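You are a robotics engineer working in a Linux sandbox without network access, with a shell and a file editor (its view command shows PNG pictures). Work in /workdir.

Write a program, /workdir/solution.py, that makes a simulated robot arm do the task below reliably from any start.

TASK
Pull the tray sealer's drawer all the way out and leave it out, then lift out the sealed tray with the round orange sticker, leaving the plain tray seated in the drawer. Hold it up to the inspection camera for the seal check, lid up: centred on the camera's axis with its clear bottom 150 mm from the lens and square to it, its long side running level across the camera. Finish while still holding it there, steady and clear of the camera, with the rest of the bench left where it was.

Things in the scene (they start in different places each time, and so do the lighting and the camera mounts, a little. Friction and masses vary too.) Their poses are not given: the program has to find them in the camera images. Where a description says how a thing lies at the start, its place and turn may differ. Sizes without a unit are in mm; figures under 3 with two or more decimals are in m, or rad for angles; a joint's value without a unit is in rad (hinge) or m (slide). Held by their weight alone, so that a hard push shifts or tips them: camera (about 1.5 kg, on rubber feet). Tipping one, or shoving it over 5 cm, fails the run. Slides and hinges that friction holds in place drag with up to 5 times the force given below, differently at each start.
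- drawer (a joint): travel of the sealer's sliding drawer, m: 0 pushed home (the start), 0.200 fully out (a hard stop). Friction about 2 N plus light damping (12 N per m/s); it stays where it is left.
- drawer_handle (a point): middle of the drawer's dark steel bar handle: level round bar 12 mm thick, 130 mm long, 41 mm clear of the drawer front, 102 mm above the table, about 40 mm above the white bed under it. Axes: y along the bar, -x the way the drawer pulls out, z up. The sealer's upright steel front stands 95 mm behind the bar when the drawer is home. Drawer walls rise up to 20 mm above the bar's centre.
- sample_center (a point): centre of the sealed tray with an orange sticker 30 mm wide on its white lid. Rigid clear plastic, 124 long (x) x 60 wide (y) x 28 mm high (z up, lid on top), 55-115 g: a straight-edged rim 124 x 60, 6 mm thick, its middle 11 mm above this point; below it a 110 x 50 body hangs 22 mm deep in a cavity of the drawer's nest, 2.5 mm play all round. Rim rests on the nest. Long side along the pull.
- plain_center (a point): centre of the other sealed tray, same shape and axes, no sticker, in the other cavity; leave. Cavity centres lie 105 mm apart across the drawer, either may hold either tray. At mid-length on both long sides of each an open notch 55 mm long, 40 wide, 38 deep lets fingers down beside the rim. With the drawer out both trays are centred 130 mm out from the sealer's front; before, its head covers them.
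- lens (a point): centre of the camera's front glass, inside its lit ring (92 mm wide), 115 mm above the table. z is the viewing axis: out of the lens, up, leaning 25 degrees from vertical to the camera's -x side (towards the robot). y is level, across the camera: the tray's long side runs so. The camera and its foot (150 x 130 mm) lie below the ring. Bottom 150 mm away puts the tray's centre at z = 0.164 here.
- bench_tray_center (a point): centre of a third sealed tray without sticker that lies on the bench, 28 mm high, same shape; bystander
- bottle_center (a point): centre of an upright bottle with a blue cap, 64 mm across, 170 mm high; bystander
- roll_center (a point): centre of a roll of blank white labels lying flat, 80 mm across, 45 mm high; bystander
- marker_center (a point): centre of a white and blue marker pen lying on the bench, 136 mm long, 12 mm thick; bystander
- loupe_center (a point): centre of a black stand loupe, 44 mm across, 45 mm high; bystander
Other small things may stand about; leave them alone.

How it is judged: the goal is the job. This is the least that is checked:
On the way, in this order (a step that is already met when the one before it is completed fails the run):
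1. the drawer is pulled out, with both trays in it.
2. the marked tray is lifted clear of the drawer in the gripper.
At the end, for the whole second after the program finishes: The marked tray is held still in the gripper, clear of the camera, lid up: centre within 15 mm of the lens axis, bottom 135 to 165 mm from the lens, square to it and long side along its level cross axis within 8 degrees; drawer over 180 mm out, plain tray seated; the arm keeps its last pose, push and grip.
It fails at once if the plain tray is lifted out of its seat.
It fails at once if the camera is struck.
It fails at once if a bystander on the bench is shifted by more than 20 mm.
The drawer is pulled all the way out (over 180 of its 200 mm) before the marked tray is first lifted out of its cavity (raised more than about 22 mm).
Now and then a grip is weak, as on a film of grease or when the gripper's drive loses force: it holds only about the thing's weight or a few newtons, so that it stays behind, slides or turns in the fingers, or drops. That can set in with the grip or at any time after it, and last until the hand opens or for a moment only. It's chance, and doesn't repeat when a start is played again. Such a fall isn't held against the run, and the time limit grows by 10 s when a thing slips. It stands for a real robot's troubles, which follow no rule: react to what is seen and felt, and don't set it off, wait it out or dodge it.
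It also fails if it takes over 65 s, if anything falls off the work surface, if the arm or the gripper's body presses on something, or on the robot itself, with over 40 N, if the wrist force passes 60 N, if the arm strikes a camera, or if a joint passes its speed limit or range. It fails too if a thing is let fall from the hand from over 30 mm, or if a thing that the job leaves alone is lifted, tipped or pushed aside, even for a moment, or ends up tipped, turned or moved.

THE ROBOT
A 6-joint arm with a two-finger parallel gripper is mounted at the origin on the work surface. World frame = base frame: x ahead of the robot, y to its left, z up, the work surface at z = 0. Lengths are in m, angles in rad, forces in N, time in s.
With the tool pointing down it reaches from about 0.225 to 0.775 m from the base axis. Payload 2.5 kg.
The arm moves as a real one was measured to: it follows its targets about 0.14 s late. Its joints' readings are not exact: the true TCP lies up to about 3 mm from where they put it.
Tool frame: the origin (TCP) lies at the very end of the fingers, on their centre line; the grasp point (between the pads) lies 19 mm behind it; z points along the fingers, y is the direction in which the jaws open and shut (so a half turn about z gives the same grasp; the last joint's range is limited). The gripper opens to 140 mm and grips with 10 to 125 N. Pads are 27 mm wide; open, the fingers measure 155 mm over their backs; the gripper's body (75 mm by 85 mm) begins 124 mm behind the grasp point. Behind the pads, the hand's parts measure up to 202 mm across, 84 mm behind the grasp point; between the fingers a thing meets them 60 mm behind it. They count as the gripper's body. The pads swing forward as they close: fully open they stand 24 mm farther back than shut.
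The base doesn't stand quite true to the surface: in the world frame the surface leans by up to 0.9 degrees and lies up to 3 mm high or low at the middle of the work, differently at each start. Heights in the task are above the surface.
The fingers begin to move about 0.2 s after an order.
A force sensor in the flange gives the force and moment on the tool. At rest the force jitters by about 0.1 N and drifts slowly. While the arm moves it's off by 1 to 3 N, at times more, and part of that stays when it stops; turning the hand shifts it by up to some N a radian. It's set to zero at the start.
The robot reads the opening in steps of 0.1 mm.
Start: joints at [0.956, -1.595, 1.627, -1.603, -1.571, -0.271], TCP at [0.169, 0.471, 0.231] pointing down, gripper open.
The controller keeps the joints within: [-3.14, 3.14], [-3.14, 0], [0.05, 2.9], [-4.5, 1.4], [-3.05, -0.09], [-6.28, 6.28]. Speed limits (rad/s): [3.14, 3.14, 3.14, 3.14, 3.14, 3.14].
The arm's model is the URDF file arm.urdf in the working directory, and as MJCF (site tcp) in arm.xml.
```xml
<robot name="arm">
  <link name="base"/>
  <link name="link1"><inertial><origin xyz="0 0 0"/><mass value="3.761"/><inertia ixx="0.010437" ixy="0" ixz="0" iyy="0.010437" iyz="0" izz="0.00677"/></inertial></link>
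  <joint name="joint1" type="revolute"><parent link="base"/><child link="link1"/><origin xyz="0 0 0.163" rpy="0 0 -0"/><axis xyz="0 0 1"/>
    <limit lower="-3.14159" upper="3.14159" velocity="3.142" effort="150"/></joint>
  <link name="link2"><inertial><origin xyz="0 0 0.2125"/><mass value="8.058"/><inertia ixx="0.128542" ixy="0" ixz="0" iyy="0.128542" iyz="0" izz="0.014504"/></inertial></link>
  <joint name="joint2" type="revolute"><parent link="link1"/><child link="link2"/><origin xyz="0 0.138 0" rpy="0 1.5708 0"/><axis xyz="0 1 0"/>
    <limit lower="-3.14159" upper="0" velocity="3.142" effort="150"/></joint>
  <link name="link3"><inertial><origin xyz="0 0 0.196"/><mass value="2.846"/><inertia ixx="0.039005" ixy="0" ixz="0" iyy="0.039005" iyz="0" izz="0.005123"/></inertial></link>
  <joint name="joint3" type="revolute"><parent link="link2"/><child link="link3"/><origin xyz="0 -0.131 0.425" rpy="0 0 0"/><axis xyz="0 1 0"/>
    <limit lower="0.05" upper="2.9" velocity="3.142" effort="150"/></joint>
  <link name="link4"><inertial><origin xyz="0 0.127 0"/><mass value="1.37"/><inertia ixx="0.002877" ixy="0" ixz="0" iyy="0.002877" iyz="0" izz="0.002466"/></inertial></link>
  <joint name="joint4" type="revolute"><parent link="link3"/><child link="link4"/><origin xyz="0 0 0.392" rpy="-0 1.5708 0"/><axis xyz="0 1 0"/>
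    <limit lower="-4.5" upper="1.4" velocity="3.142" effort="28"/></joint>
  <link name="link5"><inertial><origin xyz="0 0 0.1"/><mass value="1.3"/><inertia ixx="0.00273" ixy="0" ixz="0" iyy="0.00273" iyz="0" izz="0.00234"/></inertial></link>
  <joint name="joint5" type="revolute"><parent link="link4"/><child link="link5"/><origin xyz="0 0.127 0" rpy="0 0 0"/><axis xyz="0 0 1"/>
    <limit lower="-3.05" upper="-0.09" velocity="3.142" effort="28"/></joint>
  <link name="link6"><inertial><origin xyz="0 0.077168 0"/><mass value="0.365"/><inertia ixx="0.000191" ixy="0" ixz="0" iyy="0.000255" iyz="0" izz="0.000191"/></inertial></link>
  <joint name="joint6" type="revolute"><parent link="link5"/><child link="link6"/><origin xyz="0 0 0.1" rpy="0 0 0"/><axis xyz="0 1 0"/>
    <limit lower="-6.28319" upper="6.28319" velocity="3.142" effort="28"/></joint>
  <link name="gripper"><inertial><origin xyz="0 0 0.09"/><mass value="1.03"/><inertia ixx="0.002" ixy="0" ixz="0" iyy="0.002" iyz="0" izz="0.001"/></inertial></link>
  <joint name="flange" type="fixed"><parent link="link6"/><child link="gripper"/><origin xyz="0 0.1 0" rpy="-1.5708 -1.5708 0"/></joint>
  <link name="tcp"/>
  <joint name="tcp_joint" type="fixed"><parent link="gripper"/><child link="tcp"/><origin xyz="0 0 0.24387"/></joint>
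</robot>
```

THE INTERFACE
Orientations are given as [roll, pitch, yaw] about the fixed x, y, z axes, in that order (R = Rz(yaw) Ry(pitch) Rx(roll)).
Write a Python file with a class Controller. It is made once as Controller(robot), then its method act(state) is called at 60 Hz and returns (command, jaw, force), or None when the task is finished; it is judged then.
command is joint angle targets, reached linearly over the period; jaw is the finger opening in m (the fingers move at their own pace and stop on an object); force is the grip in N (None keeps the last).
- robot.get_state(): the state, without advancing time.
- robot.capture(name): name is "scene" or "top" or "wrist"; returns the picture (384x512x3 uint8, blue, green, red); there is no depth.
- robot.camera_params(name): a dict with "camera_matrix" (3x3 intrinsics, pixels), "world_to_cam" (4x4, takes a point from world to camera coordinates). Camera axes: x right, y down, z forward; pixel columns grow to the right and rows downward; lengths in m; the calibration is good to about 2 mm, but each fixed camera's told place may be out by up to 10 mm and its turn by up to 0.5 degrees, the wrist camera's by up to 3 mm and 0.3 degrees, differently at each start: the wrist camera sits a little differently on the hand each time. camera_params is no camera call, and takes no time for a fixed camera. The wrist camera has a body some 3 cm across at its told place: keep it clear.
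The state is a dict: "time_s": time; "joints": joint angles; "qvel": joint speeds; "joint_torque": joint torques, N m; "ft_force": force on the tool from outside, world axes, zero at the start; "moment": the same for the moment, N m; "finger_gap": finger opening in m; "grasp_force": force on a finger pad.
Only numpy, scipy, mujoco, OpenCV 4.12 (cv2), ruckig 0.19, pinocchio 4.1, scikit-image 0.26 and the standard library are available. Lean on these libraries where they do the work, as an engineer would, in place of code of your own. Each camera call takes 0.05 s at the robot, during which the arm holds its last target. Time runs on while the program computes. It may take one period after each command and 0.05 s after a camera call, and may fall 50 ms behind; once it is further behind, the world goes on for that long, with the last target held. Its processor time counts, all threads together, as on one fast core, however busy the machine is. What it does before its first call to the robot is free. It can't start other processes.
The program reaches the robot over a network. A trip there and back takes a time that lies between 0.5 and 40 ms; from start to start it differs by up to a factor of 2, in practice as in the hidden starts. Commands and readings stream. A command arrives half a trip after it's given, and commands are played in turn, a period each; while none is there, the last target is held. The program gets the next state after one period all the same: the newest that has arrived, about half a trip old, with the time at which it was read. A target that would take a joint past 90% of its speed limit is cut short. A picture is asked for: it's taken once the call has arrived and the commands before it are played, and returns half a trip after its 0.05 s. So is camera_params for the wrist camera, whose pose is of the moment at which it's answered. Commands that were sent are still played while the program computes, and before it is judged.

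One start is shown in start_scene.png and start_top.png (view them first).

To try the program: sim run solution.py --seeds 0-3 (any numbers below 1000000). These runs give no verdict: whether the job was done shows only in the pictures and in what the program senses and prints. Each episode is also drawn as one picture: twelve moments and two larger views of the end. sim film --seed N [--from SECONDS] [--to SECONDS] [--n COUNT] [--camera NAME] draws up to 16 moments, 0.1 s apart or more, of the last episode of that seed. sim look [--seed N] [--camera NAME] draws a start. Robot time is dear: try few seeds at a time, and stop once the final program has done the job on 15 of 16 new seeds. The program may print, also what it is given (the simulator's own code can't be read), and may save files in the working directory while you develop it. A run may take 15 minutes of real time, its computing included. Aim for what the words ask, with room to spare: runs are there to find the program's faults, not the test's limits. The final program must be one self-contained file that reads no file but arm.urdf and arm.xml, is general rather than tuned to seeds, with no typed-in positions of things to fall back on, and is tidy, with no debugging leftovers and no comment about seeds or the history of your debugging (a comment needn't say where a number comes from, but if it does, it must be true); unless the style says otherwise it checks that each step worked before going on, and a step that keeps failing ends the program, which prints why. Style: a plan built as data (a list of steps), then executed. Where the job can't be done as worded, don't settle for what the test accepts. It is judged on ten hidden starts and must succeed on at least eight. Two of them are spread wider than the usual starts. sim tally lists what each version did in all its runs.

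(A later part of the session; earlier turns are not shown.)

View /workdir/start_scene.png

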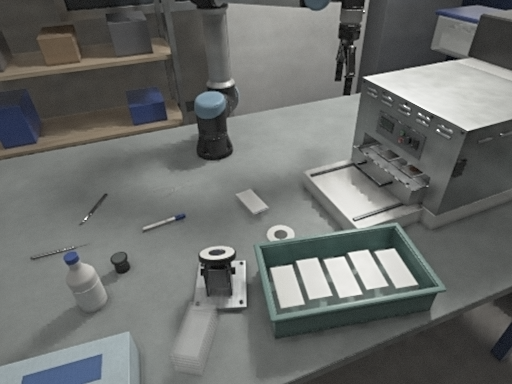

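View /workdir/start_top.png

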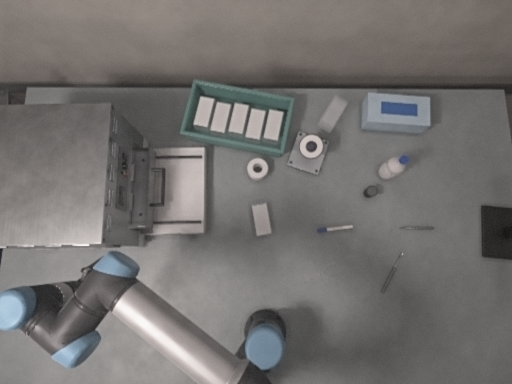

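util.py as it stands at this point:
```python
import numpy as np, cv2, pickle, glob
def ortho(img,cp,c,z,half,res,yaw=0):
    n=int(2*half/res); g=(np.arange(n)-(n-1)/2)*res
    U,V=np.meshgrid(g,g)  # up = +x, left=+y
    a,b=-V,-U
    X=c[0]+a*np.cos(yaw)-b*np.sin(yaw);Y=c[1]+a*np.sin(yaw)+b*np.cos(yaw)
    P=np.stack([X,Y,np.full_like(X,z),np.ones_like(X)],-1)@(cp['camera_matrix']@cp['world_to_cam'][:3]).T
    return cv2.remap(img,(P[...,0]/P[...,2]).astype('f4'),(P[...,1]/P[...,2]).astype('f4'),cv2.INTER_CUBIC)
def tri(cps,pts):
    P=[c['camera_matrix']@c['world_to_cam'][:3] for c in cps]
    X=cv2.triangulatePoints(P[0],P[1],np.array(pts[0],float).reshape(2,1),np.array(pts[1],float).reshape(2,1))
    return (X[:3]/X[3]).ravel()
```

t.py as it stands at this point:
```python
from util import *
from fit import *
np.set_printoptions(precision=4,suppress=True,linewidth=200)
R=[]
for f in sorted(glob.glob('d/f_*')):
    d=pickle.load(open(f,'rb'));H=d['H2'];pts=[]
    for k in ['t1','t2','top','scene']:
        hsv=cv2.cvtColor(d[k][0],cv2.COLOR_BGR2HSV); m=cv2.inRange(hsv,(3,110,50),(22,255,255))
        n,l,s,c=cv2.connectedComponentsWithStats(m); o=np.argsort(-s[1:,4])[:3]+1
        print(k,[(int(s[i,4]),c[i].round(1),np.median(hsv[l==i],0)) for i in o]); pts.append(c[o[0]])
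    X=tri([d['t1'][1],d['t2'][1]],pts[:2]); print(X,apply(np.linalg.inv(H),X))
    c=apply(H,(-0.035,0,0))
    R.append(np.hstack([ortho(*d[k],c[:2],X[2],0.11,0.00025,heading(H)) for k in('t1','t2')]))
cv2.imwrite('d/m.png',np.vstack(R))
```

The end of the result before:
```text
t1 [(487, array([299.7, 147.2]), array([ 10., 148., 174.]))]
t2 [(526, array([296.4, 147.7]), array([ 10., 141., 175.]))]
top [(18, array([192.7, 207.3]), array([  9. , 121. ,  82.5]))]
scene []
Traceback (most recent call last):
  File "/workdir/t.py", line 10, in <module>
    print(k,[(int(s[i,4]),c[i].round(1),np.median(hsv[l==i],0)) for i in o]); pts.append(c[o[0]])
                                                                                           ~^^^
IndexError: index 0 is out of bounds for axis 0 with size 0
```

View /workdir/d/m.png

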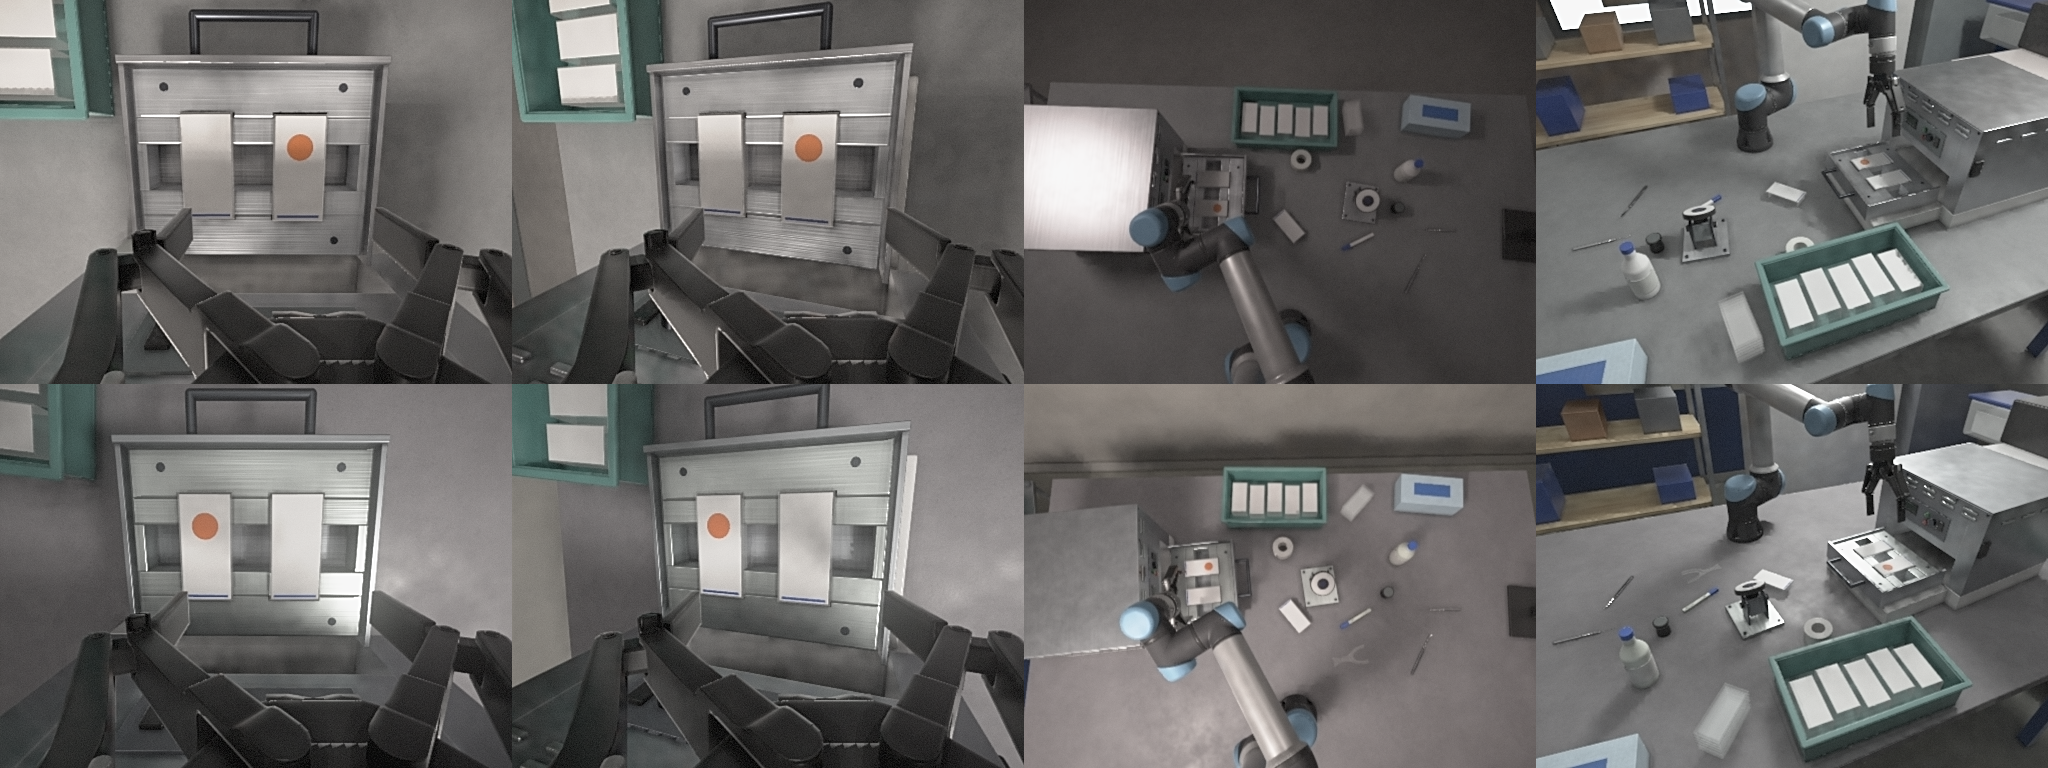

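```bash
cd /workdir; sed -i 's/(3,110,50),(22/(3,80,50),(16/' t.py; python t.py
```

View /workdir/d/m.png

```text
t1 [(536, array([299.5, 147.1]), array([ 10., 147., 174.]))]
t2 [(590, array([296.2, 147.7]), array([ 10. , 140.5, 173. ]))]
top [(43, array([192.9, 207.7]), array([  9., 108.,  82.]))]
scene [(537, array([67. , 42.4]), array([ 15.,  83., 107.])), (23, array([53.1, 29.6]), array([ 15.,  80., 104.])), (17, array([328.7, 161.6]), array([ 10.,  88., 139.]))]
[0.4302 0.2689 0.1166] [-0.0552  0.0512  0.0126]
t1 [(517, array([204.7, 141.9]), array([  9., 128., 176.]))]
t2 [(422, array([206.2, 141.5]), array([  9., 129., 190.]))]
top [(41, array([184.2, 182. ]), array([  9., 115., 179.]))]
scene [(1056, array([50.7, 39.4]), array([14., 85., 85.])), (2, array([34.5, 26. ]), array([13.5, 80.5, 79.5])), (2, array([40.5, 26. ]), array([13. , 82. , 82.5]))]
[0.5438 0.3101 0.1147] [-0.061  -0.0568  0.0131]
```

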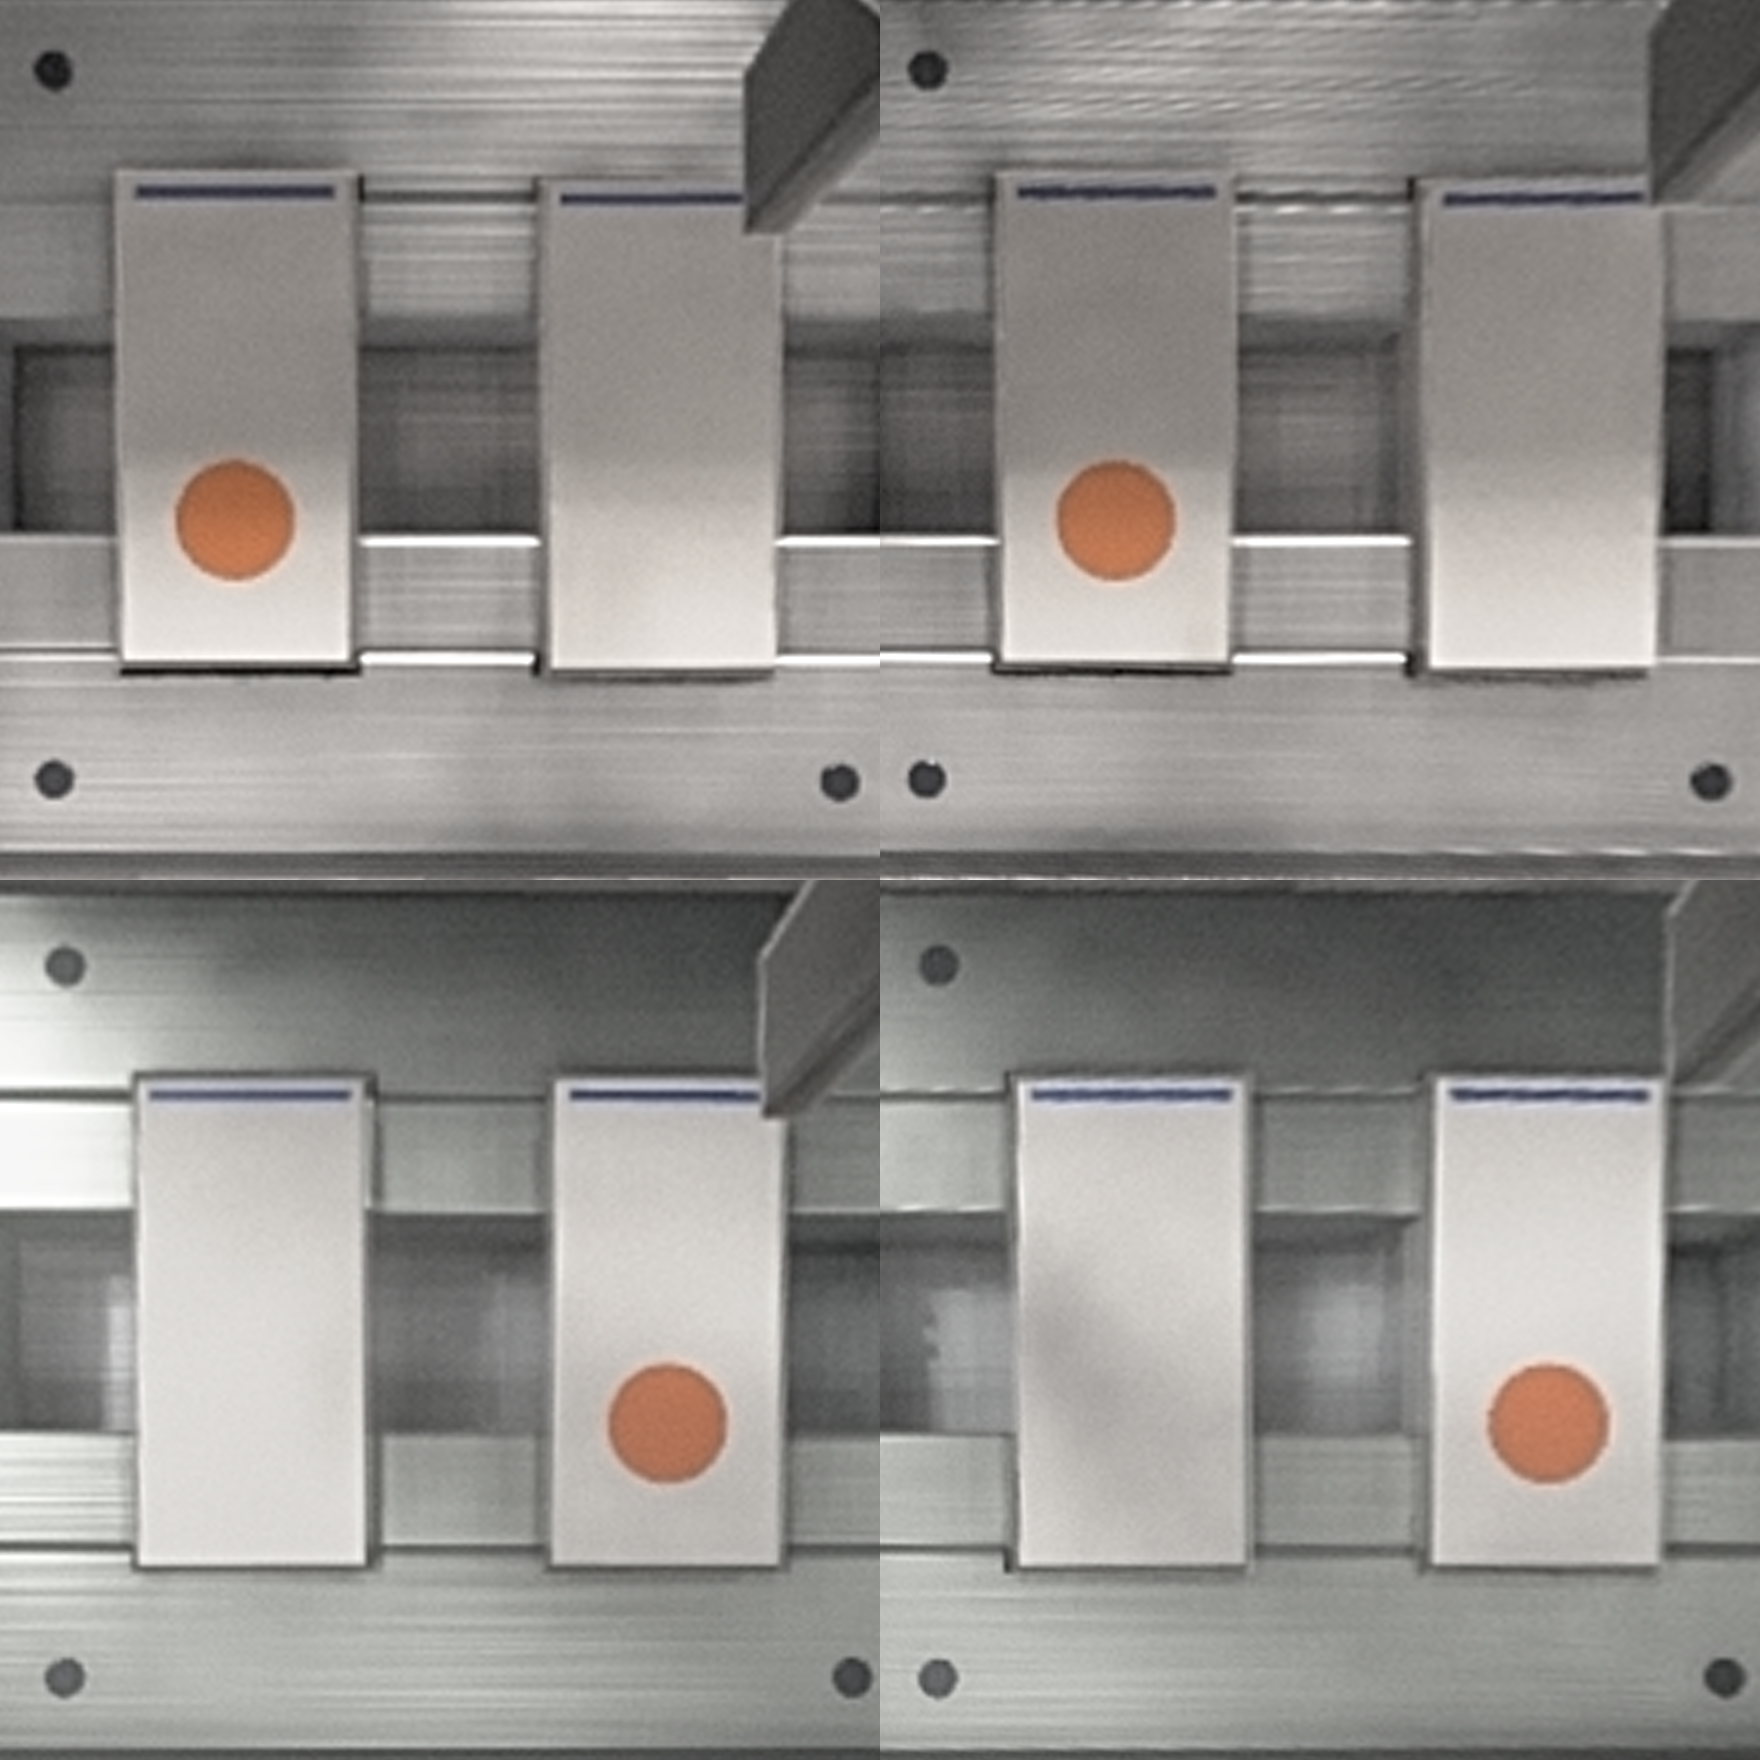

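```bash
cd /workdir; cat > solution.py <<'E'
"""Pull out the sealer's drawer and hold the marked tray up to the inspection camera.

The fixed cameras give rough places, which the wrist camera refines by fitting 3-D outlines
to its pictures. The job is the list PLAN at the end; Controller executes it. Every action is
a generator that yields once per control period and raises StepFailed if its check fails.
Poses are 4x4 matrices in the world frame, with the axes named in the task; units are SI.
"""
from collections import Counter
from dataclasses import dataclass
from pathlib import Path
from typing import Callable, Optional

import cv2
import mujoco
import numpy as np
from ruckig import InputParameter, Ruckig, Trajectory
from scipy.ndimage import gaussian_filter1d, map_coordinates, maximum_filter
from scipy.optimize import least_squares
from scipy.spatial.transform import Rotation

cv2.setNumThreads(1)

# Sealer, in the frame of its handle
BAR_HEIGHT = 0.102
BAR_RADIUS = 0.006
BAR_HALF_LENGTH = 0.065
RAIL_Y, RAIL_Z, RAIL_HALF_WIDTH = 0.127, -0.048, 0.007
DRAWER_TRAVEL = 0.200
SEAT_X, SEAT_Y = 0.165, 0.0525

# Tray, in the frame of its centre
TRAY_WIDTH = 0.060
RIM_Z, LID_Z = 0.011, 0.014
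LID_HALF_LENGTH, LID_HALF_WIDTH = 0.061, 0.029
STICKER_X, STICKER_RADIUS = -0.0255, 0.015
STRIPE_X = 0.0565

# Inspection camera
LENS_HEIGHT = 0.115
LENS_LEAN = np.radians(25)
RING_INNER, RING_OUTER = 0.019, 0.0424
SHOW_DISTANCE = 0.164

# Robot
DT = 1 / 60
SETTLE_TIME = 0.35
MAX_JOINT_SPEED = 2.6
TURN_LEVER = 0.35           # a turn of 1 rad is timed like this much travel
COMPLIANCE = 0.00035        # m/s per N
OPEN_JAW = 0.140
HANDLE_JAW, TRAY_JAW = 0.044, 0.084
SOFT_GRIP, FIRM_GRIP = 20.0, 50.0
HANDLE_TILT = np.radians(15)  # keeps the hand's body off the sealer's front
OVER_SEALER_Z = 0.39        # TCP heights
OVER_BENCH_Z = 0.225
VIEW_OFFSET = (-0.055, 0.021)  # tool shift that puts a point in the wrist picture's free half


class StepFailed(Exception):
    """A step's check failed. `resume` overrides the step at which the plan takes up again."""

    def __init__(self, reason, resume=None):
        super().__init__(reason)
        self.resume = resume


def require(condition, reason):
    if not condition:
        raise StepFailed(reason)


# ---------------------------------------------------------------- geometry

def pose(xyz=(0, 0, 0), rpy=(0, 0, 0)):
    T = np.eye(4)
    T[:3, :3] = Rotation.from_euler("xyz", rpy).as_matrix()
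    T[:3, 3] = xyz
    return T


def tool_down(xyz, yaw):
    return pose(xyz, (np.pi, 0, yaw))


def lens_pose(xyz, yaw, lean=LENS_LEAN):
    return pose(xyz, (0, -lean, yaw))


def apply(T, points):
    return np.asarray(points) @ T[:3, :3].T + T[:3, 3]


def shifted(T, offset):
    T = T.copy()
    T[:3, 3] += offset
    return T


def heading(T):
    return np.arctan2(-T[0, 1], T[1, 1])


def turn_between(A, B):
    """Rotation vector, in world axes, that turns A into B."""
    return Rotation.from_matrix(B[:3, :3] @ A[:3, :3].T).as_rotvec()


def close_to(A, B, distance, degrees):
    return (np.linalg.norm(A[:3, 3] - B[:3, 3]) < distance
            and np.linalg.norm(turn_between(A, B)) < np.radians(degrees))


def circle(radius, count):
    angle = np.linspace(0, 2 * np.pi, count, endpoint=False)
    return radius * np.stack([np.cos(angle), np.sin(angle), np.zeros(count)], -1)


HALF_TURN = pose(rpy=(0, 0, np.pi))


# ---------------------------------------------------------------- pictures

class View:
    """A picture with its calibration."""

    def __init__(self, image, params):
        self.image = image
        self.focal = params["camera_matrix"][0, 0]
        self.P = params["camera_matrix"] @ params["world_to_cam"][:3]
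        self.origin = np.linalg.inv(params["world_to_cam"])[:3, 3]
        self.whiteness = image.min(axis=2).astype(np.float32)

    def project(self, points):
        h = points @ self.P[:, :3].T + self.P[:, 3]
        return h[..., :2] / h[..., 2:]

    def sample(self, pixels):
        return map_coordinates(self.whiteness, [pixels[..., 1], pixels[..., 0]], order=1, mode="nearest")

    def shade(self, points):
        """Log whiteness at world points: its differences don't depend on the lighting."""
        return np.log(self.sample(self.project(points)) + 8)

    def ray(self, pixel):
        """Direction through a pixel, scaled to unit depth."""
        return np.linalg.solve(self.P[:, :3], [*pixel, 1])

    def on_plane(self, pixel, z):
        ray = self.ray(pixel)
        return self.origin + ray * (z - self.origin[2]) / ray[2]


CELL = 0.004
BENCH = np.stack(np.meshgrid(np.arange(0.1, 0.9, CELL), np.arange(-0.65, 0.65, CELL), indexing="ij"), -1)


def plan_map(view, z):
    """The picture resampled as a map of the bench at height z."""
    return view.shade(np.dstack([BENCH, np.full(BENCH.shape[:2], z)]))


def stroke_mean(image, strokes, yaw):
    """For every cell of a map, its mean along strokes laid there at the given yaw."""
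    points = np.vstack([np.linspace((*a, 0), (*b, 0), 40) for a, b in strokes])
    cells = np.round(apply(pose(rpy=(0, 0, yaw)), points)[:, :2] / CELL).astype(int)
    reach = np.abs(cells).max(axis=0)
    kernel = np.zeros(2 * reach + 1, np.float32)
    np.add.at(kernel, tuple((cells + reach).T), 1 / len(cells))
    return cv2.filter2D(image, -1, kernel, borderType=cv2.BORDER_CONSTANT)


def spot_handle(top):
    """Rough pose of the shut drawer's handle: a dark U between two dark rails on a blank bed."""
    def dark_lines(z):
        depth = cv2.morphologyEx(plan_map(top, z), cv2.MORPH_BLACKHAT, np.ones((7, 7), np.uint8))
        return cv2.GaussianBlur(np.minimum(depth, 0.6), (0, 0), 1)

    ends = (-BAR_HALF_LENGTH, BAR_HALF_LENGTH)
    handle = [((0, ends[0]), (0, ends[1]))] + [((0, y), (0.035, y)) for y in ends]
    rails = [((-0.12, y), (0.02, y)) for y in (-RAIL_Y, RAIL_Y)]
    blank = [((x, -0.1), (x, 0.1)) for x in (-0.03, -0.065, -0.1)]
    high, low = dark_lines(BAR_HEIGHT), dark_lines(BAR_HEIGHT + RAIL_Z)
    best_score, best = 0.3, None
    for yaw in np.radians(np.arange(-180, 180, 4)):
        score = stroke_mean(high, handle, yaw) + stroke_mean(low, rails, yaw) - stroke_mean(low, blank, yaw)
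        cell = np.unravel_index(score.argmax(), score.shape)
        if score[cell] > best_score:
            best_score, best = score[cell], pose((*BENCH[cell], BAR_HEIGHT), (0, 0, yaw))
    return best


def spot_rings(top, scene):
    """Rough poses of the things that look like the lens's lit ring, likeliest first."""
    def likeness(view, lens, slack):
        steps = np.linspace(-slack, slack, 19)
        shifts = np.stack(np.meshgrid(steps, steps, [0]), -1).reshape(-1, 1, 3)
        glass, inner, outer, rim = (view.shade(apply(lens, circle(r, 24)) + shifts)
                                    for r in (0.010, 0.026, 0.036, 0.047))
        contrast = np.minimum(outer - rim, 0.4) + 0.5 * np.minimum(inner - glass, 0.4)
        return ((contrast - np.abs(outer - inner)).mean(axis=1) - outer.std(axis=1)).max()

    n = 13
    radius = np.hypot(*np.mgrid[-n:n + 1, -n:n + 1]) * CELL
    template = ((radius > RING_INNER) & (radius < RING_OUTER)).astype(np.float32)
    match = np.pad(cv2.matchTemplate(plan_map(top, LENS_HEIGHT), template, cv2.TM_CCOEFF_NORMED), n)
    peaks = np.argwhere((match == maximum_filter(match, 11)) & (match > 0.2))
    peaks = sorted(map(tuple, peaks), key=lambda cell: -match[cell])[:8]
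    rings = [lens_pose((*BENCH[cell], LENS_HEIGHT), 0) for cell in peaks]
    return sorted(rings, key=lambda ring: -likeness(top, ring, 0.008) - likeness(scene, ring, 0.036))


def spot_sticker(view, heights=(-0.08, 0.2)):
    """Pixel of the round orange blob whose size puts it between the given heights, or None."""
    hsv = cv2.cvtColor(cv2.GaussianBlur(view.image, (3, 3), 0), cv2.COLOR_BGR2HSV)
    contours, _ = cv2.findContours(cv2.inRange(hsv, (4, 75, 40), (17, 255, 255)),
                                   cv2.RETR_EXTERNAL, cv2.CHAIN_APPROX_NONE)
    for contour in sorted(contours, key=cv2.contourArea, reverse=True):
        if len(contour) < 12:
            continue
        pixel, axes, _ = cv2.fitEllipse(contour)
        widths = [2 * STICKER_RADIUS * view.focal * -view.ray(pixel)[2] / (view.origin[2] - z) for z in heights]
        oval = min(axes) > 0.35 * max(axes) and cv2.contourArea(contour) > 0.6 * axes[0] * axes[1]
        if oval and 0.8 * widths[0] < max(axes) + 1 < 1.2 * widths[1]:
            return np.array(pixel)
    return None


# ---------------------------------------------------------------- outline fitting
# An outline has one row per point: position (3), direction (3) and half width. A half width
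# of zero marks an edge with the white on its left, seen from above; others mark dark lines.

def line(a, b, half_width=0.0, count=14):
    direction = np.subtract(b, a) / np.linalg.norm(np.subtract(b, a))
    return np.c_[np.linspace(a, b, count), np.tile(direction, (count, 1)), np.full(count, half_width)]


def round_edge(centre, radius, white_inside, count):
    points = circle(radius, count)
    direction = np.cross((0, 0, 1 if white_inside else -1), points) / radius
    return np.c_[points + centre, direction, np.zeros(count)]


RING_OUTLINE = round_edge((0, 0, 0), RING_OUTER, True, 60)
HANDLE_OUTLINE = np.vstack(
    [line((0, -0.05, 0), (0, 0.05, 0), BAR_RADIUS, 24)]
    + [line((0.012, y, 0), (0.035, y, 0), BAR_RADIUS, 6) for y in (-BAR_HALF_LENGTH, BAR_HALF_LENGTH)])
RAILS_OUTLINE = np.vstack(
    [line((-0.12, y, RAIL_Z), (0, y, RAIL_Z), RAIL_HALF_WIDTH) for y in (-RAIL_Y, RAIL_Y)])
TRAY_OUTLINE = np.vstack(
    [round_edge((STICKER_X, 0, LID_Z), STICKER_RADIUS, False, 24),
     line((STRIPE_X, -0.021, LID_Z), (STRIPE_X, 0.021, LID_Z), 0.0015),
     line((-LID_HALF_LENGTH, 0.024, LID_Z), (-LID_HALF_LENGTH, -0.024, LID_Z))]
    + [line((0.052 * s, LID_HALF_WIDTH * s, LID_Z), (-0.052 * s, LID_HALF_WIDTH * s, LID_Z), count=20)
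       for s in (-1, 1)])


def outline_response(view, T, outline, offsets):
    """How well the picture fits each outline point, at pixel offsets across the outline."""
    points = apply(T, outline[:, :3])
    pixels = view.project(points)
    along = view.project(points + 1e-3 * outline[:, 3:6] @ T[:3, :3].T) - pixels
    normals = np.c_[-along[:, 1], along[:, 0]] / np.linalg.norm(along, axis=1, keepdims=True)
    half = (outline[:, 6] * view.focal / np.linalg.norm(points - view.origin, axis=1))[:, None]

    def fall(at):
        before, after = (view.sample(pixels[:, None] + (at + d)[..., None] * normals[:, None])
                         for d in (-0.75, 0.75))
        return before - after

    near_side, far_side = np.maximum(fall(offsets - half), 0), np.maximum(-fall(offsets + half), 0)
    return pixels, normals, np.where(half > 0, np.sqrt(near_side * far_side), near_side)


def trace_outline(view, T, outline, slack, reach):
    """Slide the whole outline by up to `slack` pixels, then each point by up to `reach`."""
    step = 0.25
    span = 1.5 * slack + reach
    offsets = np.arange(-span, span + step, step)
    pixels, normals, response = outline_response(view, T, outline, offsets)
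    slides = normals @ np.mgrid[-slack:slack + 1, -slack:slack + 1].reshape(2, -1)
    votes = np.take_along_axis(gaussian_filter1d(np.sqrt(response), 5, axis=1),
                               np.round((slides + span) / step).astype(int), axis=1)
    slide = slides[:, votes.sum(axis=0).argmax()]
    response = gaussian_filter1d(response, 2, axis=1) * (np.abs(offsets - slide[:, None]) <= reach)
    best = offsets[response.argmax(axis=1)]
    seen = (response.max(axis=1) > 4) & (np.abs(best - slide) < reach - step)
    return (pixels + best[:, None] * normals)[seen], normals[seen], outline[seen, :3]


def fit_outline(views, outline, guess, spread, slack=24):
    """Fit an outline to pictures. Returns its pose and the share of its points that were met.

    `spread` is how far the guess may be off along and about its own axes, then in scale.
    """
    def placed(x):
        return guess @ pose(x[:3] * spread[:3], x[3:6] * spread[3:6])

    def misses(x, traces):
        T, scale = placed(x), 1 + x[6] * spread[6]
        return np.concatenate([((view.project(apply(T, scale * points)) - pixels) * normals).sum(axis=1)
                               for view, (pixels, normals, points) in zip(views, traces)])

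    x = np.zeros(7)
    for search in ((slack, 4), (3, 3), (0, 2)):
        traces = [trace_outline(view, placed(x), outline, *search) for view in views]
        x = least_squares(lambda x: np.r_[misses(x, traces), 0.5 * x], x,
                          loss="soft_l1", f_scale=0.3, ftol=1e-4, max_nfev=25).x
    return placed(x), np.sum(np.abs(misses(x, traces)) < 1) / (len(outline) * len(views))


def fit_tray(views, stickers, turns, spread):
    """Fit the tray, starting from the best of the given sticker places and tray orientations."""
    def support(T):
        return sum(np.sqrt(outline_response(view, T, TRAY_OUTLINE, np.arange(-2.0, 3))[2].max(axis=1)).sum()
                   for view in views)

    guesses = [shifted(turn, sticker - apply(turn, (STICKER_X, 0, LID_Z))) for sticker in stickers for turn in turns]
    fits = [fit_outline(views, TRAY_OUTLINE, guess, spread, slack=2)
            for guess in sorted(guesses, key=support, reverse=True)[:2]]
    return max(fits, key=lambda fit: fit[1])


# ---------------------------------------------------------------- arm

class Kinematics:
    def __init__(self):
        self.model = mujoco.MjModel.from_xml_path("arm.xml")
        self.data = mujoco.MjData(self.model)

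    def forward(self, q):
        self.data.qpos[:] = q
        mujoco.mj_kinematics(self.model, self.data)
        T = np.eye(4)
        T[:3, :3] = self.data.site("tcp").xmat.reshape(3, 3)
        T[:3, 3] = self.data.site("tcp").xpos
        return T

    def inverse(self, T, q):
        """Joint angles for T, on the same branch as q."""
        q, J = np.array(q), np.zeros((6, 6))
        low, high = self.model.jnt_range.T
        for _ in range(20):
            now = self.forward(q)
            error = np.r_[T[:3, 3] - now[:3, 3], turn_between(now, T)]
            if np.abs(error).max() < 1e-5:
                require(np.all((q > low + 0.03) & (q < high - 0.03)), "a joint would leave its range")
                return q
            mujoco.mj_comPos(self.model, self.data)
            mujoco.mj_jacSite(self.model, self.data, J[:3], J[3:], self.model.site("tcp").id)
            q += np.linalg.solve(J.T @ J + 1e-6 * np.eye(6), J.T @ error)
        raise StepFailed("the pose is out of reach")


class Arm:
    """Straight, guarded and optionally compliant tool moves. Holds the command to be sent."""

    def __init__(self, robot):
        self.robot = robot
        self.kinematics = Kinematics()
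        self.state = robot.get_state()
        self.q = np.array(self.state["joints"])
        self.target = self.kinematics.forward(self.q)
        self.jaw, self.grip = OPEN_JAW, SOFT_GRIP
        self.force_zero = np.zeros(3)
        self.force = np.zeros(3)

    def sense(self, state):
        self.state = state
        self.force += 0.5 * (np.asarray(state["ft_force"]) - self.force)

    @property
    def gap(self):
        return self.state["finger_gap"]

    @property
    def tool(self):
        return self.kinematics.forward(self.state["joints"])

    @property
    def load(self):
        return self.force - self.force_zero

    def tare(self):
        self.force_zero = self.force.copy()

    def picture(self, name):
        return View(self.robot.capture(name), self.robot.camera_params(name))

    def aim(self, T):
        """Command a nearby pose, over as many periods as the joints' speed limit asks."""
        q = self.kinematics.inverse(T, self.q)
        periods = 1 + int(np.abs(q - self.q).max() / (MAX_JOINT_SPEED * DT))
        self.target = T
        for self.q in np.linspace(self.q, q, periods + 1)[1:]:
            yield

    def give(self, axes):
        """One period's yielding to the load along the given unit axes."""
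        shift = np.zeros(3)
        for axis in axes:
            push = self.load @ axis
            shift += axis * (push - np.clip(push, -1.5, 1.5)) * COMPLIANCE * DT
        return shift

    def wait(self, seconds, soft=()):
        for _ in range(round(seconds / DT)):
            yield from self.aim(shifted(self.target, self.give(soft)))

    def move(self, goal, speed=0.5, accel=1.5, soft=(), until=None):
        """Move in a line, yielding along the `soft` axes. Returns True if `until` stopped it.

        Without `until` the way should be free, and meeting anything fails the step.
        """
        start = self.target
        travel, turn = goal[:3, 3] - start[:3, 3], turn_between(start, goal)
        length = max(np.linalg.norm(travel), TURN_LEVER * np.linalg.norm(turn), 1e-5)
        limits, timing = InputParameter(1), Trajectory(1)
        limits.target_position, limits.max_velocity = [length], [speed]
        limits.max_acceleration, limits.max_jerk = [accel], [8 * accel]
        Ruckig(1).calculate(limits, timing)
        force_before, given = self.force.copy(), np.zeros(3)
        for t in np.arange(DT, timing.duration + DT, DT):
            if until is None:
                require(np.linalg.norm(self.force - force_before) < 25, "the hand met something on its way")
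            elif until():
                return True
            share = timing.at_time(min(t, timing.duration))[0][0] / length
            given += self.give(soft)
            T = shifted(start, share * travel + given)
            T[:3, :3] = Rotation.from_rotvec(share * turn).as_matrix() @ start[:3, :3]
            yield from self.aim(T)
        return False

    def rise(self, z, **options):
        yield from self.move(shifted(self.target, (0, 0, max(z - self.target[2, 3], 0))), **options)

    def set_jaw(self, opening, grip=SOFT_GRIP, soft=()):
        """Order the fingers and wait until they have stopped."""
        self.jaw, self.grip = opening, grip
        yield from self.wait(0.25, soft)
        for _ in range(15):
            before = self.gap
            yield from self.wait(0.1, soft)
            if abs(self.gap - before) < 0.0005:
                break

    def look(self, point, yaw, tilt=0.0):
        """Take a wrist picture of a point from above, leaning by `tilt` about the tool's x axis."""
        self.jaw = OPEN_JAW
        distance = max(OVER_BENCH_Z - point[2], 0.1) / np.cos(tilt)
        yield from self.move(pose(point, (np.pi + tilt, 0, yaw)) @ pose((*VIEW_OFFSET, -distance)))
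        yield from self.wait(SETTLE_TIME)
        return self.picture("wrist")


# ---------------------------------------------------------------- the job

class Job:
    """The plan's actions, and what has been learnt about the scene."""

    def __init__(self, arm):
        self.arm = arm
        self.home = None        # the handle with the drawer shut
        self.travel = 0.0       # how far the drawer is out
        self.rings = []         # candidates for the lens
        self.lens = None
        self.tray = None        # where the marked tray last lay
        self.held = None        # the tray in the tool frame
        self.lifted = False

    @property
    def handle(self):
        return self.home @ pose((-self.travel, 0, 0))

    @property
    def outward_yaw(self):
        """Tool yaw that keeps the wrist camera on the side away from the sealer."""
        return heading(self.home) + np.pi

    def survey(self):
        top, scene = self.arm.picture("top"), self.arm.picture("scene")
        self.home, self.rings = spot_handle(top), spot_rings(top, scene)
        yield
        require(self.home is not None, "no drawer handle in the top picture")
        require(self.rings, "no lit ring in the top picture")

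    def round_sealer(self):
        """Go up and over the sealer's corner, to the free space in front of it."""
        arm = self.arm
        away = (arm.target[:3, 3] - apply(self.home, (0.3, 0, 0))) * (1, 1, 0)
        above = shifted(arm.target, 0.04 * away / np.linalg.norm(away))
        above[2, 3] = OVER_SEALER_Z
        arm.jaw = HANDLE_JAW
        yield from arm.wait(0.4)
        yield from arm.move(above)
        front = apply(self.home, (-0.14, 0, 0))[:2]
        front *= min(1, 0.55 / np.linalg.norm(front))
        yield from arm.move(tool_down((*front, OVER_SEALER_Z), heading(self.home) - np.pi / 2))

    def locate_handle(self):
        yaw = heading(self.home) - np.pi / 2
        views = [(yield from self.arm.look(apply(self.handle, (-0.08, 0, 0)), yaw)),
                 (yield from self.arm.look(apply(self.handle, (-0.02, 0, 0)), yaw, 0.3))]
        if self.travel == 0:
            home, met = fit_outline(views, np.vstack([HANDLE_OUTLINE, RAILS_OUTLINE]), self.home,
                                    (0.02, 0.02, 0.01, 0, 0, 0.05, 0.005))
            require(met > 0.55, "the handle is not where the top picture showed it")
            self.home = home
        else:
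            handle, met = fit_outline(views, HANDLE_OUTLINE, self.handle, (0.03, 0.003, 0.003, 0, 0, 0, 0), 40)
            require(met > 0.4, "the handle is not where it was let go")
            self.travel = (self.home[:3, 3] - handle[:3, 3]) @ self.home[:3, 0]

    def grip_handle(self):
        arm = self.arm
        grasp = self.handle @ pose(rpy=(0, -HANDLE_TILT, 0)) @ tool_down((0, 0, -0.019), -np.pi / 2)
        yield from arm.set_jaw(HANDLE_JAW)
        yield from arm.move(grasp @ pose((0, 0, -0.06)))
        yield from self.reach_down(grasp)
        yield from arm.set_jaw(0, soft=self.home[:3, :3].T)
        require(abs(arm.gap - 2 * BAR_RADIUS) < 0.005, "the fingers did not close on the bar")

    def reach_down(self, grasp):
        arm = self.arm
        yield from arm.wait(0.15)
        arm.tare()
        blocked = yield from arm.move(grasp, speed=0.06, until=lambda: np.linalg.norm(arm.load) > 7)
        require(not blocked, "the fingers met something on the way down")
        yield from arm.wait(0.25)
        arm.tare()

    def pull_drawer(self):
        """Pull briskly to just short of the stop, then creep until the stop is felt."""
        arm = self.arm
        out, across = -self.home[:3, 0], self.home[:3, 1:3].T
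        start, travel_before, gap_before = arm.tool[:3, 3], self.travel, arm.gap

        def pulled_further(drag_limit):
            self.travel = travel_before + (arm.tool[:3, 3] - start) @ out - max(arm.gap - gap_before, 0) / 2
            return -arm.load @ out > drag_limit or abs(arm.gap - gap_before) > 0.006

        brisk = max(DRAWER_TRAVEL - 0.009 - self.travel, 0)
        stopped = yield from arm.move(shifted(arm.target, brisk * out), speed=0.1, accel=0.4, soft=across,
                                      until=lambda: pulled_further(30))
        yield from arm.wait(0.25, across)
        if not stopped:
            drag = max(-arm.load @ out, 3)
            stopped = yield from arm.move(shifted(arm.target, 0.02 * out), speed=0.008, soft=across,
                                          until=lambda: pulled_further(drag + 8))
        pulled_further(0)
        require(abs(arm.gap - gap_before) < 0.006, "the grip on the bar gave way")
        require(stopped and self.travel > DRAWER_TRAVEL - 0.008, "the drawer's stop was not felt at full travel")

    def release_handle(self):
        arm = self.arm
        yield from arm.wait(0.3, self.home[:3, :3].T)
        yield from arm.set_jaw(max(HANDLE_JAW, arm.gap + 0.015) if arm.jaw == 0 else arm.jaw)
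        yield from arm.move(arm.target @ pose((0, 0, -max(OVER_BENCH_Z - arm.target[2, 3], 0))))

    def locate_lens(self):
        require(self.rings, "nothing else looks like the lit ring")
        guess = self.rings.pop(0)
        views = [(yield from self.arm.look(guess[:3, 3], self.outward_yaw)),
                 (yield from self.arm.look(guess[:3, 3], self.outward_yaw, 0.35))]
        ring, met = fit_outline(views, RING_OUTLINE, guess, (0.02, 0.02, 0.02, 0.3, 0.1, 0, 0.03))
        axis = ring[:3, 2]
        lean = np.arccos(axis[2])
        require(met > 0.75 and abs(lean - LENS_LEAN) < np.radians(4) and abs(ring[2, 3] - LENS_HEIGHT) < 0.015,
                "this is not the inspection camera's ring")
        self.lens = lens_pose(ring[:3, 3], np.arctan2(-axis[1], -axis[0]), lean)

    def search_sticker(self):
        """Rough place of a tray that has left its seat, looking along the way it was carried."""
        nest = apply(self.handle, (SEAT_X - 0.025, 0, 0))
        for share in (None, 0.0, 0.5, 1.0):
            if share is not None:
                yield from self.arm.look(nest + share * (self.lens[:3, 3] - nest), self.outward_yaw)
            for name in ("wrist", "top"):
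                view = self.arm.picture(name)
                pixel = spot_sticker(view)
                if pixel is not None:
                    return view.on_plane(pixel, 0.06)
        raise StepFailed("the orange sticker is nowhere to be seen")

    def locate_tray(self):
        point = apply(self.handle, (SEAT_X - 0.02, 0, 0))
        if self.tray is not None:
            found = yield from self.search_sticker()
            if np.linalg.norm((found - point)[:2]) > 0.12:
                point = found
        views = [(yield from self.arm.look(point, self.outward_yaw)),
                 (yield from self.arm.look(point, self.outward_yaw, 0.3))]
        pixels = [spot_sticker(view) for view in views]
        require(all(pixel is not None for pixel in pixels), "the orange sticker is not in view")
        sticker = cv2.triangulatePoints(views[0].P, views[1].P, *pixels).ravel()
        turns = [pose(rpy=(0, 0, heading(self.home) + yaw)) for yaw in np.radians(np.arange(0, 360, 4))]
        tray, met = fit_tray(views, [sticker[:3] / sticker[3]], turns, (0.01, 0.01, 0.01, 0.1, 0.1, 0.1, 0))
        require(met > 0.5, "no tray lid fits around the sticker")
        require(tray[2, 2] > 0.8, "the tray does not lie lid up")
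        if not self.lifted:
            self.travel = SEAT_X - apply(np.linalg.inv(self.home), tray[:3, 3])[0]
            if self.travel < DRAWER_TRAVEL - 0.012:
                raise StepFailed("the trays show that the drawer is not fully out", resume="locate the handle")
        self.tray = tray

    def is_seated(self):
        x, y, z = apply(np.linalg.inv(self.handle), self.tray[:3, 3])
        return abs(x - SEAT_X) < 0.012 and abs(abs(y) - SEAT_Y) < 0.008 and abs(z) < 0.008

    def facing_out(self, tool_poses):
        """Of tool poses that do the same job, the one with the wrist camera away from the sealer."""
        return min(tool_poses, key=lambda T: T[:3, 0] @ self.home[:3, 0])

    def grip_tray(self):
        arm = self.arm
        depth = 0.027 if self.is_seated() else 0.019
        grasp = self.facing_out([self.tray @ tool_down((0, 0, RIM_Z - depth), yaw) for yaw in (0, np.pi)])
        approach = grasp @ pose((0, 0, -0.055))
        arm.jaw = TRAY_JAW
        yield from arm.move(shifted(approach, (0, 0, max(OVER_BENCH_Z - approach[2, 3], 0))))
        yield from arm.move(approach)
        yield from self.reach_down(grasp)
        sideways = [grasp[:3, 1]]
        yield from arm.set_jaw(0, soft=sideways)
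        yield from arm.set_jaw(0, FIRM_GRIP, soft=sideways)
        require(self.has_tray(), "the fingers did not close on the tray's rim")
        self.held = np.linalg.inv(grasp) @ self.tray
        self.held = self.look_in_hand()

    def has_tray(self):
        return abs(self.arm.gap - TRAY_WIDTH) < 0.006

    def look_in_hand(self):
        """Measure the tray's pose in the tool frame. Between flat pads it can only slide and pitch."""
        require(self.has_tray(), "the tray is no longer between the fingers")
        view = self.arm.picture("wrist")
        tool = self.arm.tool
        spread = (0.01, 0.003, 0.01, 0.01, 0.2, 0.02, 0)
        tray, met = fit_outline([view], TRAY_OUTLINE, tool @ self.held, spread, slack=8)
        if met < 0.65:
            pixel = spot_sticker(view, (tool[2, 3] - 0.06, tool[2, 3] + 0.08))
            require(pixel is not None, "the sticker is not seen in the hand")
            stickers = [view.origin + depth * view.ray(pixel) for depth in np.arange(0.17, 0.25, 0.008)]
            turns = [pose() @ shifted(tool @ self.held, -apply(tool, self.held[:3, 3])) @ pose(rpy=(0, pitch, 0))
                     for pitch in np.radians(np.arange(-56, 57, 8))]
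            tray, met = max((tray, met), fit_tray([view], stickers, turns, spread), key=lambda fit: fit[1])
            require(met > 0.45, "the tray's pose in the hand can't be made out")
        return np.linalg.inv(tool) @ tray

    def stayed_in_hand(self, distance, degrees):
        before, self.held = self.held, self.look_in_hand()
        return close_to(before, self.held, distance, degrees)

    def lift_tray(self):
        arm = self.arm
        self.lifted = True
        yield from arm.move(shifted(arm.target, (0, 0, 0.045)), speed=0.08, accel=0.5, soft=np.eye(3)[:2])
        yield from arm.wait(SETTLE_TIME)
        require(self.stayed_in_hand(0.003, 3), "the tray slipped while it was lifted")

    def show_pose(self):
        centre = self.lens @ pose((0, 0, SHOW_DISTANCE), (0, 0, np.pi / 2))
        return self.facing_out([centre @ flip @ np.linalg.inv(self.held) for flip in (np.eye(4), HALF_TURN)])

    def carry_tray(self):
        arm = self.arm
        yield from arm.rise(OVER_BENCH_Z + 0.02, speed=0.25, accel=0.8)
        require(self.has_tray(), "the tray dropped")
        yield from arm.move(self.show_pose(), speed=0.3, accel=0.6)

    def align_tray(self):
        """Correct the pose until two pictures in a row show the tray still and on the mark."""
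        arm = self.arm
        for _ in range(4):
            yield from arm.wait(0.5)
            still = self.stayed_in_hand(0.001, 1)
            require(apply(self.held, (0, 0, RIM_Z))[2] < -0.010 and self.held[2, 2] < -0.85,
                    "the tray has slipped too far in the fingers")
            goal = self.show_pose()
            if not close_to(arm.tool @ self.held, goal @ self.held, 0.002, 1.5):
                yield from arm.move(goal, speed=0.1, accel=0.4)
            elif still:
                return
        raise StepFailed("the tray keeps moving in the fingers")

    def let_go_of_tray(self):
        """Set the tray down where it came from if it is still held, and back off for a new grip."""
        arm = self.arm
        if self.held is not None and arm.jaw == 0 and self.has_tray():
            rest = self.tray @ np.linalg.inv(self.held)
            if np.linalg.norm((rest - arm.target)[:2, 3]) > 0.04:
                yield from arm.move(shifted(rest, (0, 0, OVER_BENCH_Z + 0.02 - rest[2, 3])), speed=0.3, accel=0.6)
            yield from arm.move(shifted(rest, (0, 0, 0.035)), speed=0.15, accel=0.6)
            yield from arm.wait(0.2)
            arm.tare()
            yield from arm.move(rest, speed=0.03, soft=np.eye(3)[:2], until=lambda: arm.load[2] > 6)
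            yield from arm.wait(0.2, np.eye(3))
        self.held = None
        yield from arm.set_jaw(TRAY_JAW)
        yield from arm.rise(OVER_BENCH_Z, speed=0.25)
        yield from arm.set_jaw(OPEN_JAW)


# ---------------------------------------------------------------- the plan

@dataclass(frozen=True)
class Step:
    name: str
    action: Callable
    recover: Optional[Callable] = None  # run after a failure
    resume: Optional[str] = None        # the step to take up again; by default this one
    tries: int = 3


PLAN = [
    Step("survey the bench", Job.survey),
    Step("go round the sealer", Job.round_sealer, tries=1),
    Step("locate the handle", Job.locate_handle),
    Step("grip the handle", Job.grip_handle, Job.release_handle, "locate the handle"),
    Step("pull the drawer out", Job.pull_drawer, Job.release_handle, "locate the handle"),
    Step("release the handle", Job.release_handle, tries=1),
    Step("locate the lens", Job.locate_lens),
    Step("locate the tray", Job.locate_tray),
    Step("grip the tray", Job.grip_tray, Job.let_go_of_tray, "locate the tray"),
    Step("lift the tray", Job.lift_tray, Job.let_go_of_tray, "locate the tray"),
    Step("carry it to the camera", Job.carry_tray, Job.let_go_of_tray, "locate the tray"),
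    Step("align it with the lens", Job.align_tray, Job.let_go_of_tray, "locate the tray"),
]


class Controller:
    def __init__(self, robot):
        self.arm = Arm(robot)
        self.job = Job(self.arm)
        self.periods = self.execute(PLAN)

    def execute(self, plan):
        names = [step.name for step in plan]
        failures = Counter()
        index = 0
        while index < len(plan):
            step = plan[index]
            try:
                yield from step.action(self.job)
                index += 1
            except StepFailed as failure:
                failures[step.name] += 1
                print(f"{self.arm.state['time_s']:.1f} s: '{step.name}' failed: {failure}")
                if failures[step.name] >= step.tries:
                    raise StepFailed(f"'{step.name}' failed {step.tries} time(s): {failure}") from None
                if step.recover:
                    yield from step.recover(self.job)
                index = names.index(failure.resume or step.resume or step.name)
        print("Done: the drawer is out and the marked tray is held at the inspection camera.")

    def act(self, state):
        self.arm.sense(state)
        try:
            next(self.periods)
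        except StopIteration:
            return None
        except StepFailed as failure:
            print(f"Giving up: {failure}")
            return None
        return self.arm.q, self.arm.jaw, self.arm.grip
E
cat > hook.py <<'E'

import pickle, time
np.set_printoptions(precision=4, suppress=True, linewidth=200)
LOG={'pics':[],'tr':[],'fits':[]}
_fo=fit_outline
def fit_outline(views,outline,guess,spread,slack=24):
    T,met=_fo(views,outline,guess,spread,slack); LOG['fits'].append(([v.idx for v in views],outline,guess,T,met)); return T,met
_pic=Arm.picture
def picture(s,n):
    im,p=s.robot.capture(n),s.robot.camera_params(n); v=View(im,p); v.idx=len(LOG['pics']); LOG['pics'].append((n,im,p,s.state['time_s'],s.tool)); return v
Arm.picture=picture
_lih=Job.look_in_hand
def lih(s):
    h=_lih(s); print('  hand t=%.1f'%s.arm.state['time_s'],(h[:3,3]*1e3).round(1),'pitch %.1f'%np.degrees(np.arcsin(h[0,2])),'met %.2f'%LOG['fits'][-1][-1],'gap %.1f F %.1f'%(s.arm.gap*1e3,s.arm.state['grasp_force'])); return h
Job.look_in_hand=lih
_C=Controller
class Controller(_C):
    def act(s,st):
        r=_C.act(s,st); a=s.arm
        g=s.periods; ph=getattr(getattr(g,'gi_yieldfrom',None),'__name__','')
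        LOG['tr'].append((ph,st,a.target,a.load.copy()))
        if r is not None and 'fault' in globals(): r=fault(s,ph,st,r)
        if r is None:
            j=s.job
            for n in('top','scene','wrist'): a.picture(n)
            LOG.update({k:getattr(j,k) for k in('home','travel','lens','tray','held')})
            print('  mets',[round(float(f[-1]),2) for f in LOG['fits']],'travel %.4f'%j.travel)
            if j.lens is not None: print('  lens',j.lens[:3,3],np.degrees([heading(j.lens),np.arccos(j.lens[2,2])]).round(1),'home',j.home[:3,3],np.degrees(heading(j.home)).round(1))
            if j.tray is not None: print('  tray in home',apply(np.linalg.inv(j.home),j.tray[:3,3]),np.degrees(turn_between(j.home,j.tray)).round(1))
            name=f'/workdir/d/r_{time.time():.3f}.pkl'; print('  ',name); pickle.dump(LOG,open(name,'wb'))
        return r
E
cat > t.py <<'E'
from util import *
from solution import *
import time
np.set_printoptions(precision=3,suppress=True)
for f in sorted(glob.glob('d/p_*')):
    d=pickle.load(open(f,'rb'));t=time.time()
    top,sc=View(*d['top']),View(*d['scene'])
    T=spot_handle(top);print(T[:2,3],round(np.degrees(heading(T))),round(time.time()-t,2),[o[:2,3] for o in spot_rings(top,sc)[:2]],spot_sticker(top))
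for f in sorted(glob.glob('d/f_*')):
    d=pickle.load(open(f,'rb'));H=d['H2'];views=[View(*d[k]) for k in('t1','t2')];t=time.time()
    px=[spot_sticker(v) for v in views];s=cv2.triangulatePoints(views[0].P,views[1].P,*px).ravel()
    T,met=fit_tray(views,[s[:3]/s[3]],[pose(rpy=(0,0,heading(H)+y)) for y in np.radians(np.arange(0,360,4))],(0.01, 0.01, 0.01, 0.1, 0.1, 0.1, 0))
    print(apply(np.linalg.inv(H),T[:3,3]),np.degrees(turn_between(H,T)),met,time.time()-t,spot_sticker(View(*d['top'])))
E
python t.py
```

```text
[0.492 0.298] 84 5.43 [array([ 0.588, -0.282]), array([0.632, 0.054])] None
[0.496 0.326] 88 6.65 [array([ 0.472, -0.274]), array([ 0.624, -0.03 ])] None
[0.488 0.286] 92 5.42 [array([ 0.504, -0.222]), array([0.58 , 0.014])] None
[0.492 0.302] 92 5.75 [array([ 0.536, -0.262]), array([ 0.616, -0.014])] None
[0.476 0.374] 96 5.46 [array([ 0.46 , -0.094]), array([0.596, 0.05 ])] None
[0.476 0.37 ] 88 5.44 [array([ 0.536, -0.15 ]), array([0.604, 0.034])] None
[0.52  0.386] 96 5.25 [array([ 0.628, -0.254]), array([0.608, 0.038])] None
[0.504 0.294] 92 5.31 [array([ 0.524, -0.254]), array([ 0.604, -0.006])] None
[0.492 0.378] 88 4.85 [array([ 0.66, -0.23]), array([ 0.616, -0.186])] None
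[0.54  0.366] 88 4.73 [array([ 0.648, -0.194]), array([0.616, 0.014])] None
[0.492 0.374] 84 4.76 [array([ 0.5 , -0.29]), array([0.632, 0.026])] None
[0.484 0.322] 88 4.79 [array([ 0.516, -0.23 ]), array([0.588, 0.022])] None
[-0.029  0.051 -0.001] [0.594 0.514 0.283] 0.875 0.1140296459197998 [192.918 207.717]
[-0.035 -0.057 -0.001] [ 0.039  1.703 -0.217] 0.9945652173913043 0.11073923110961914 [184.203 182.   ]
```

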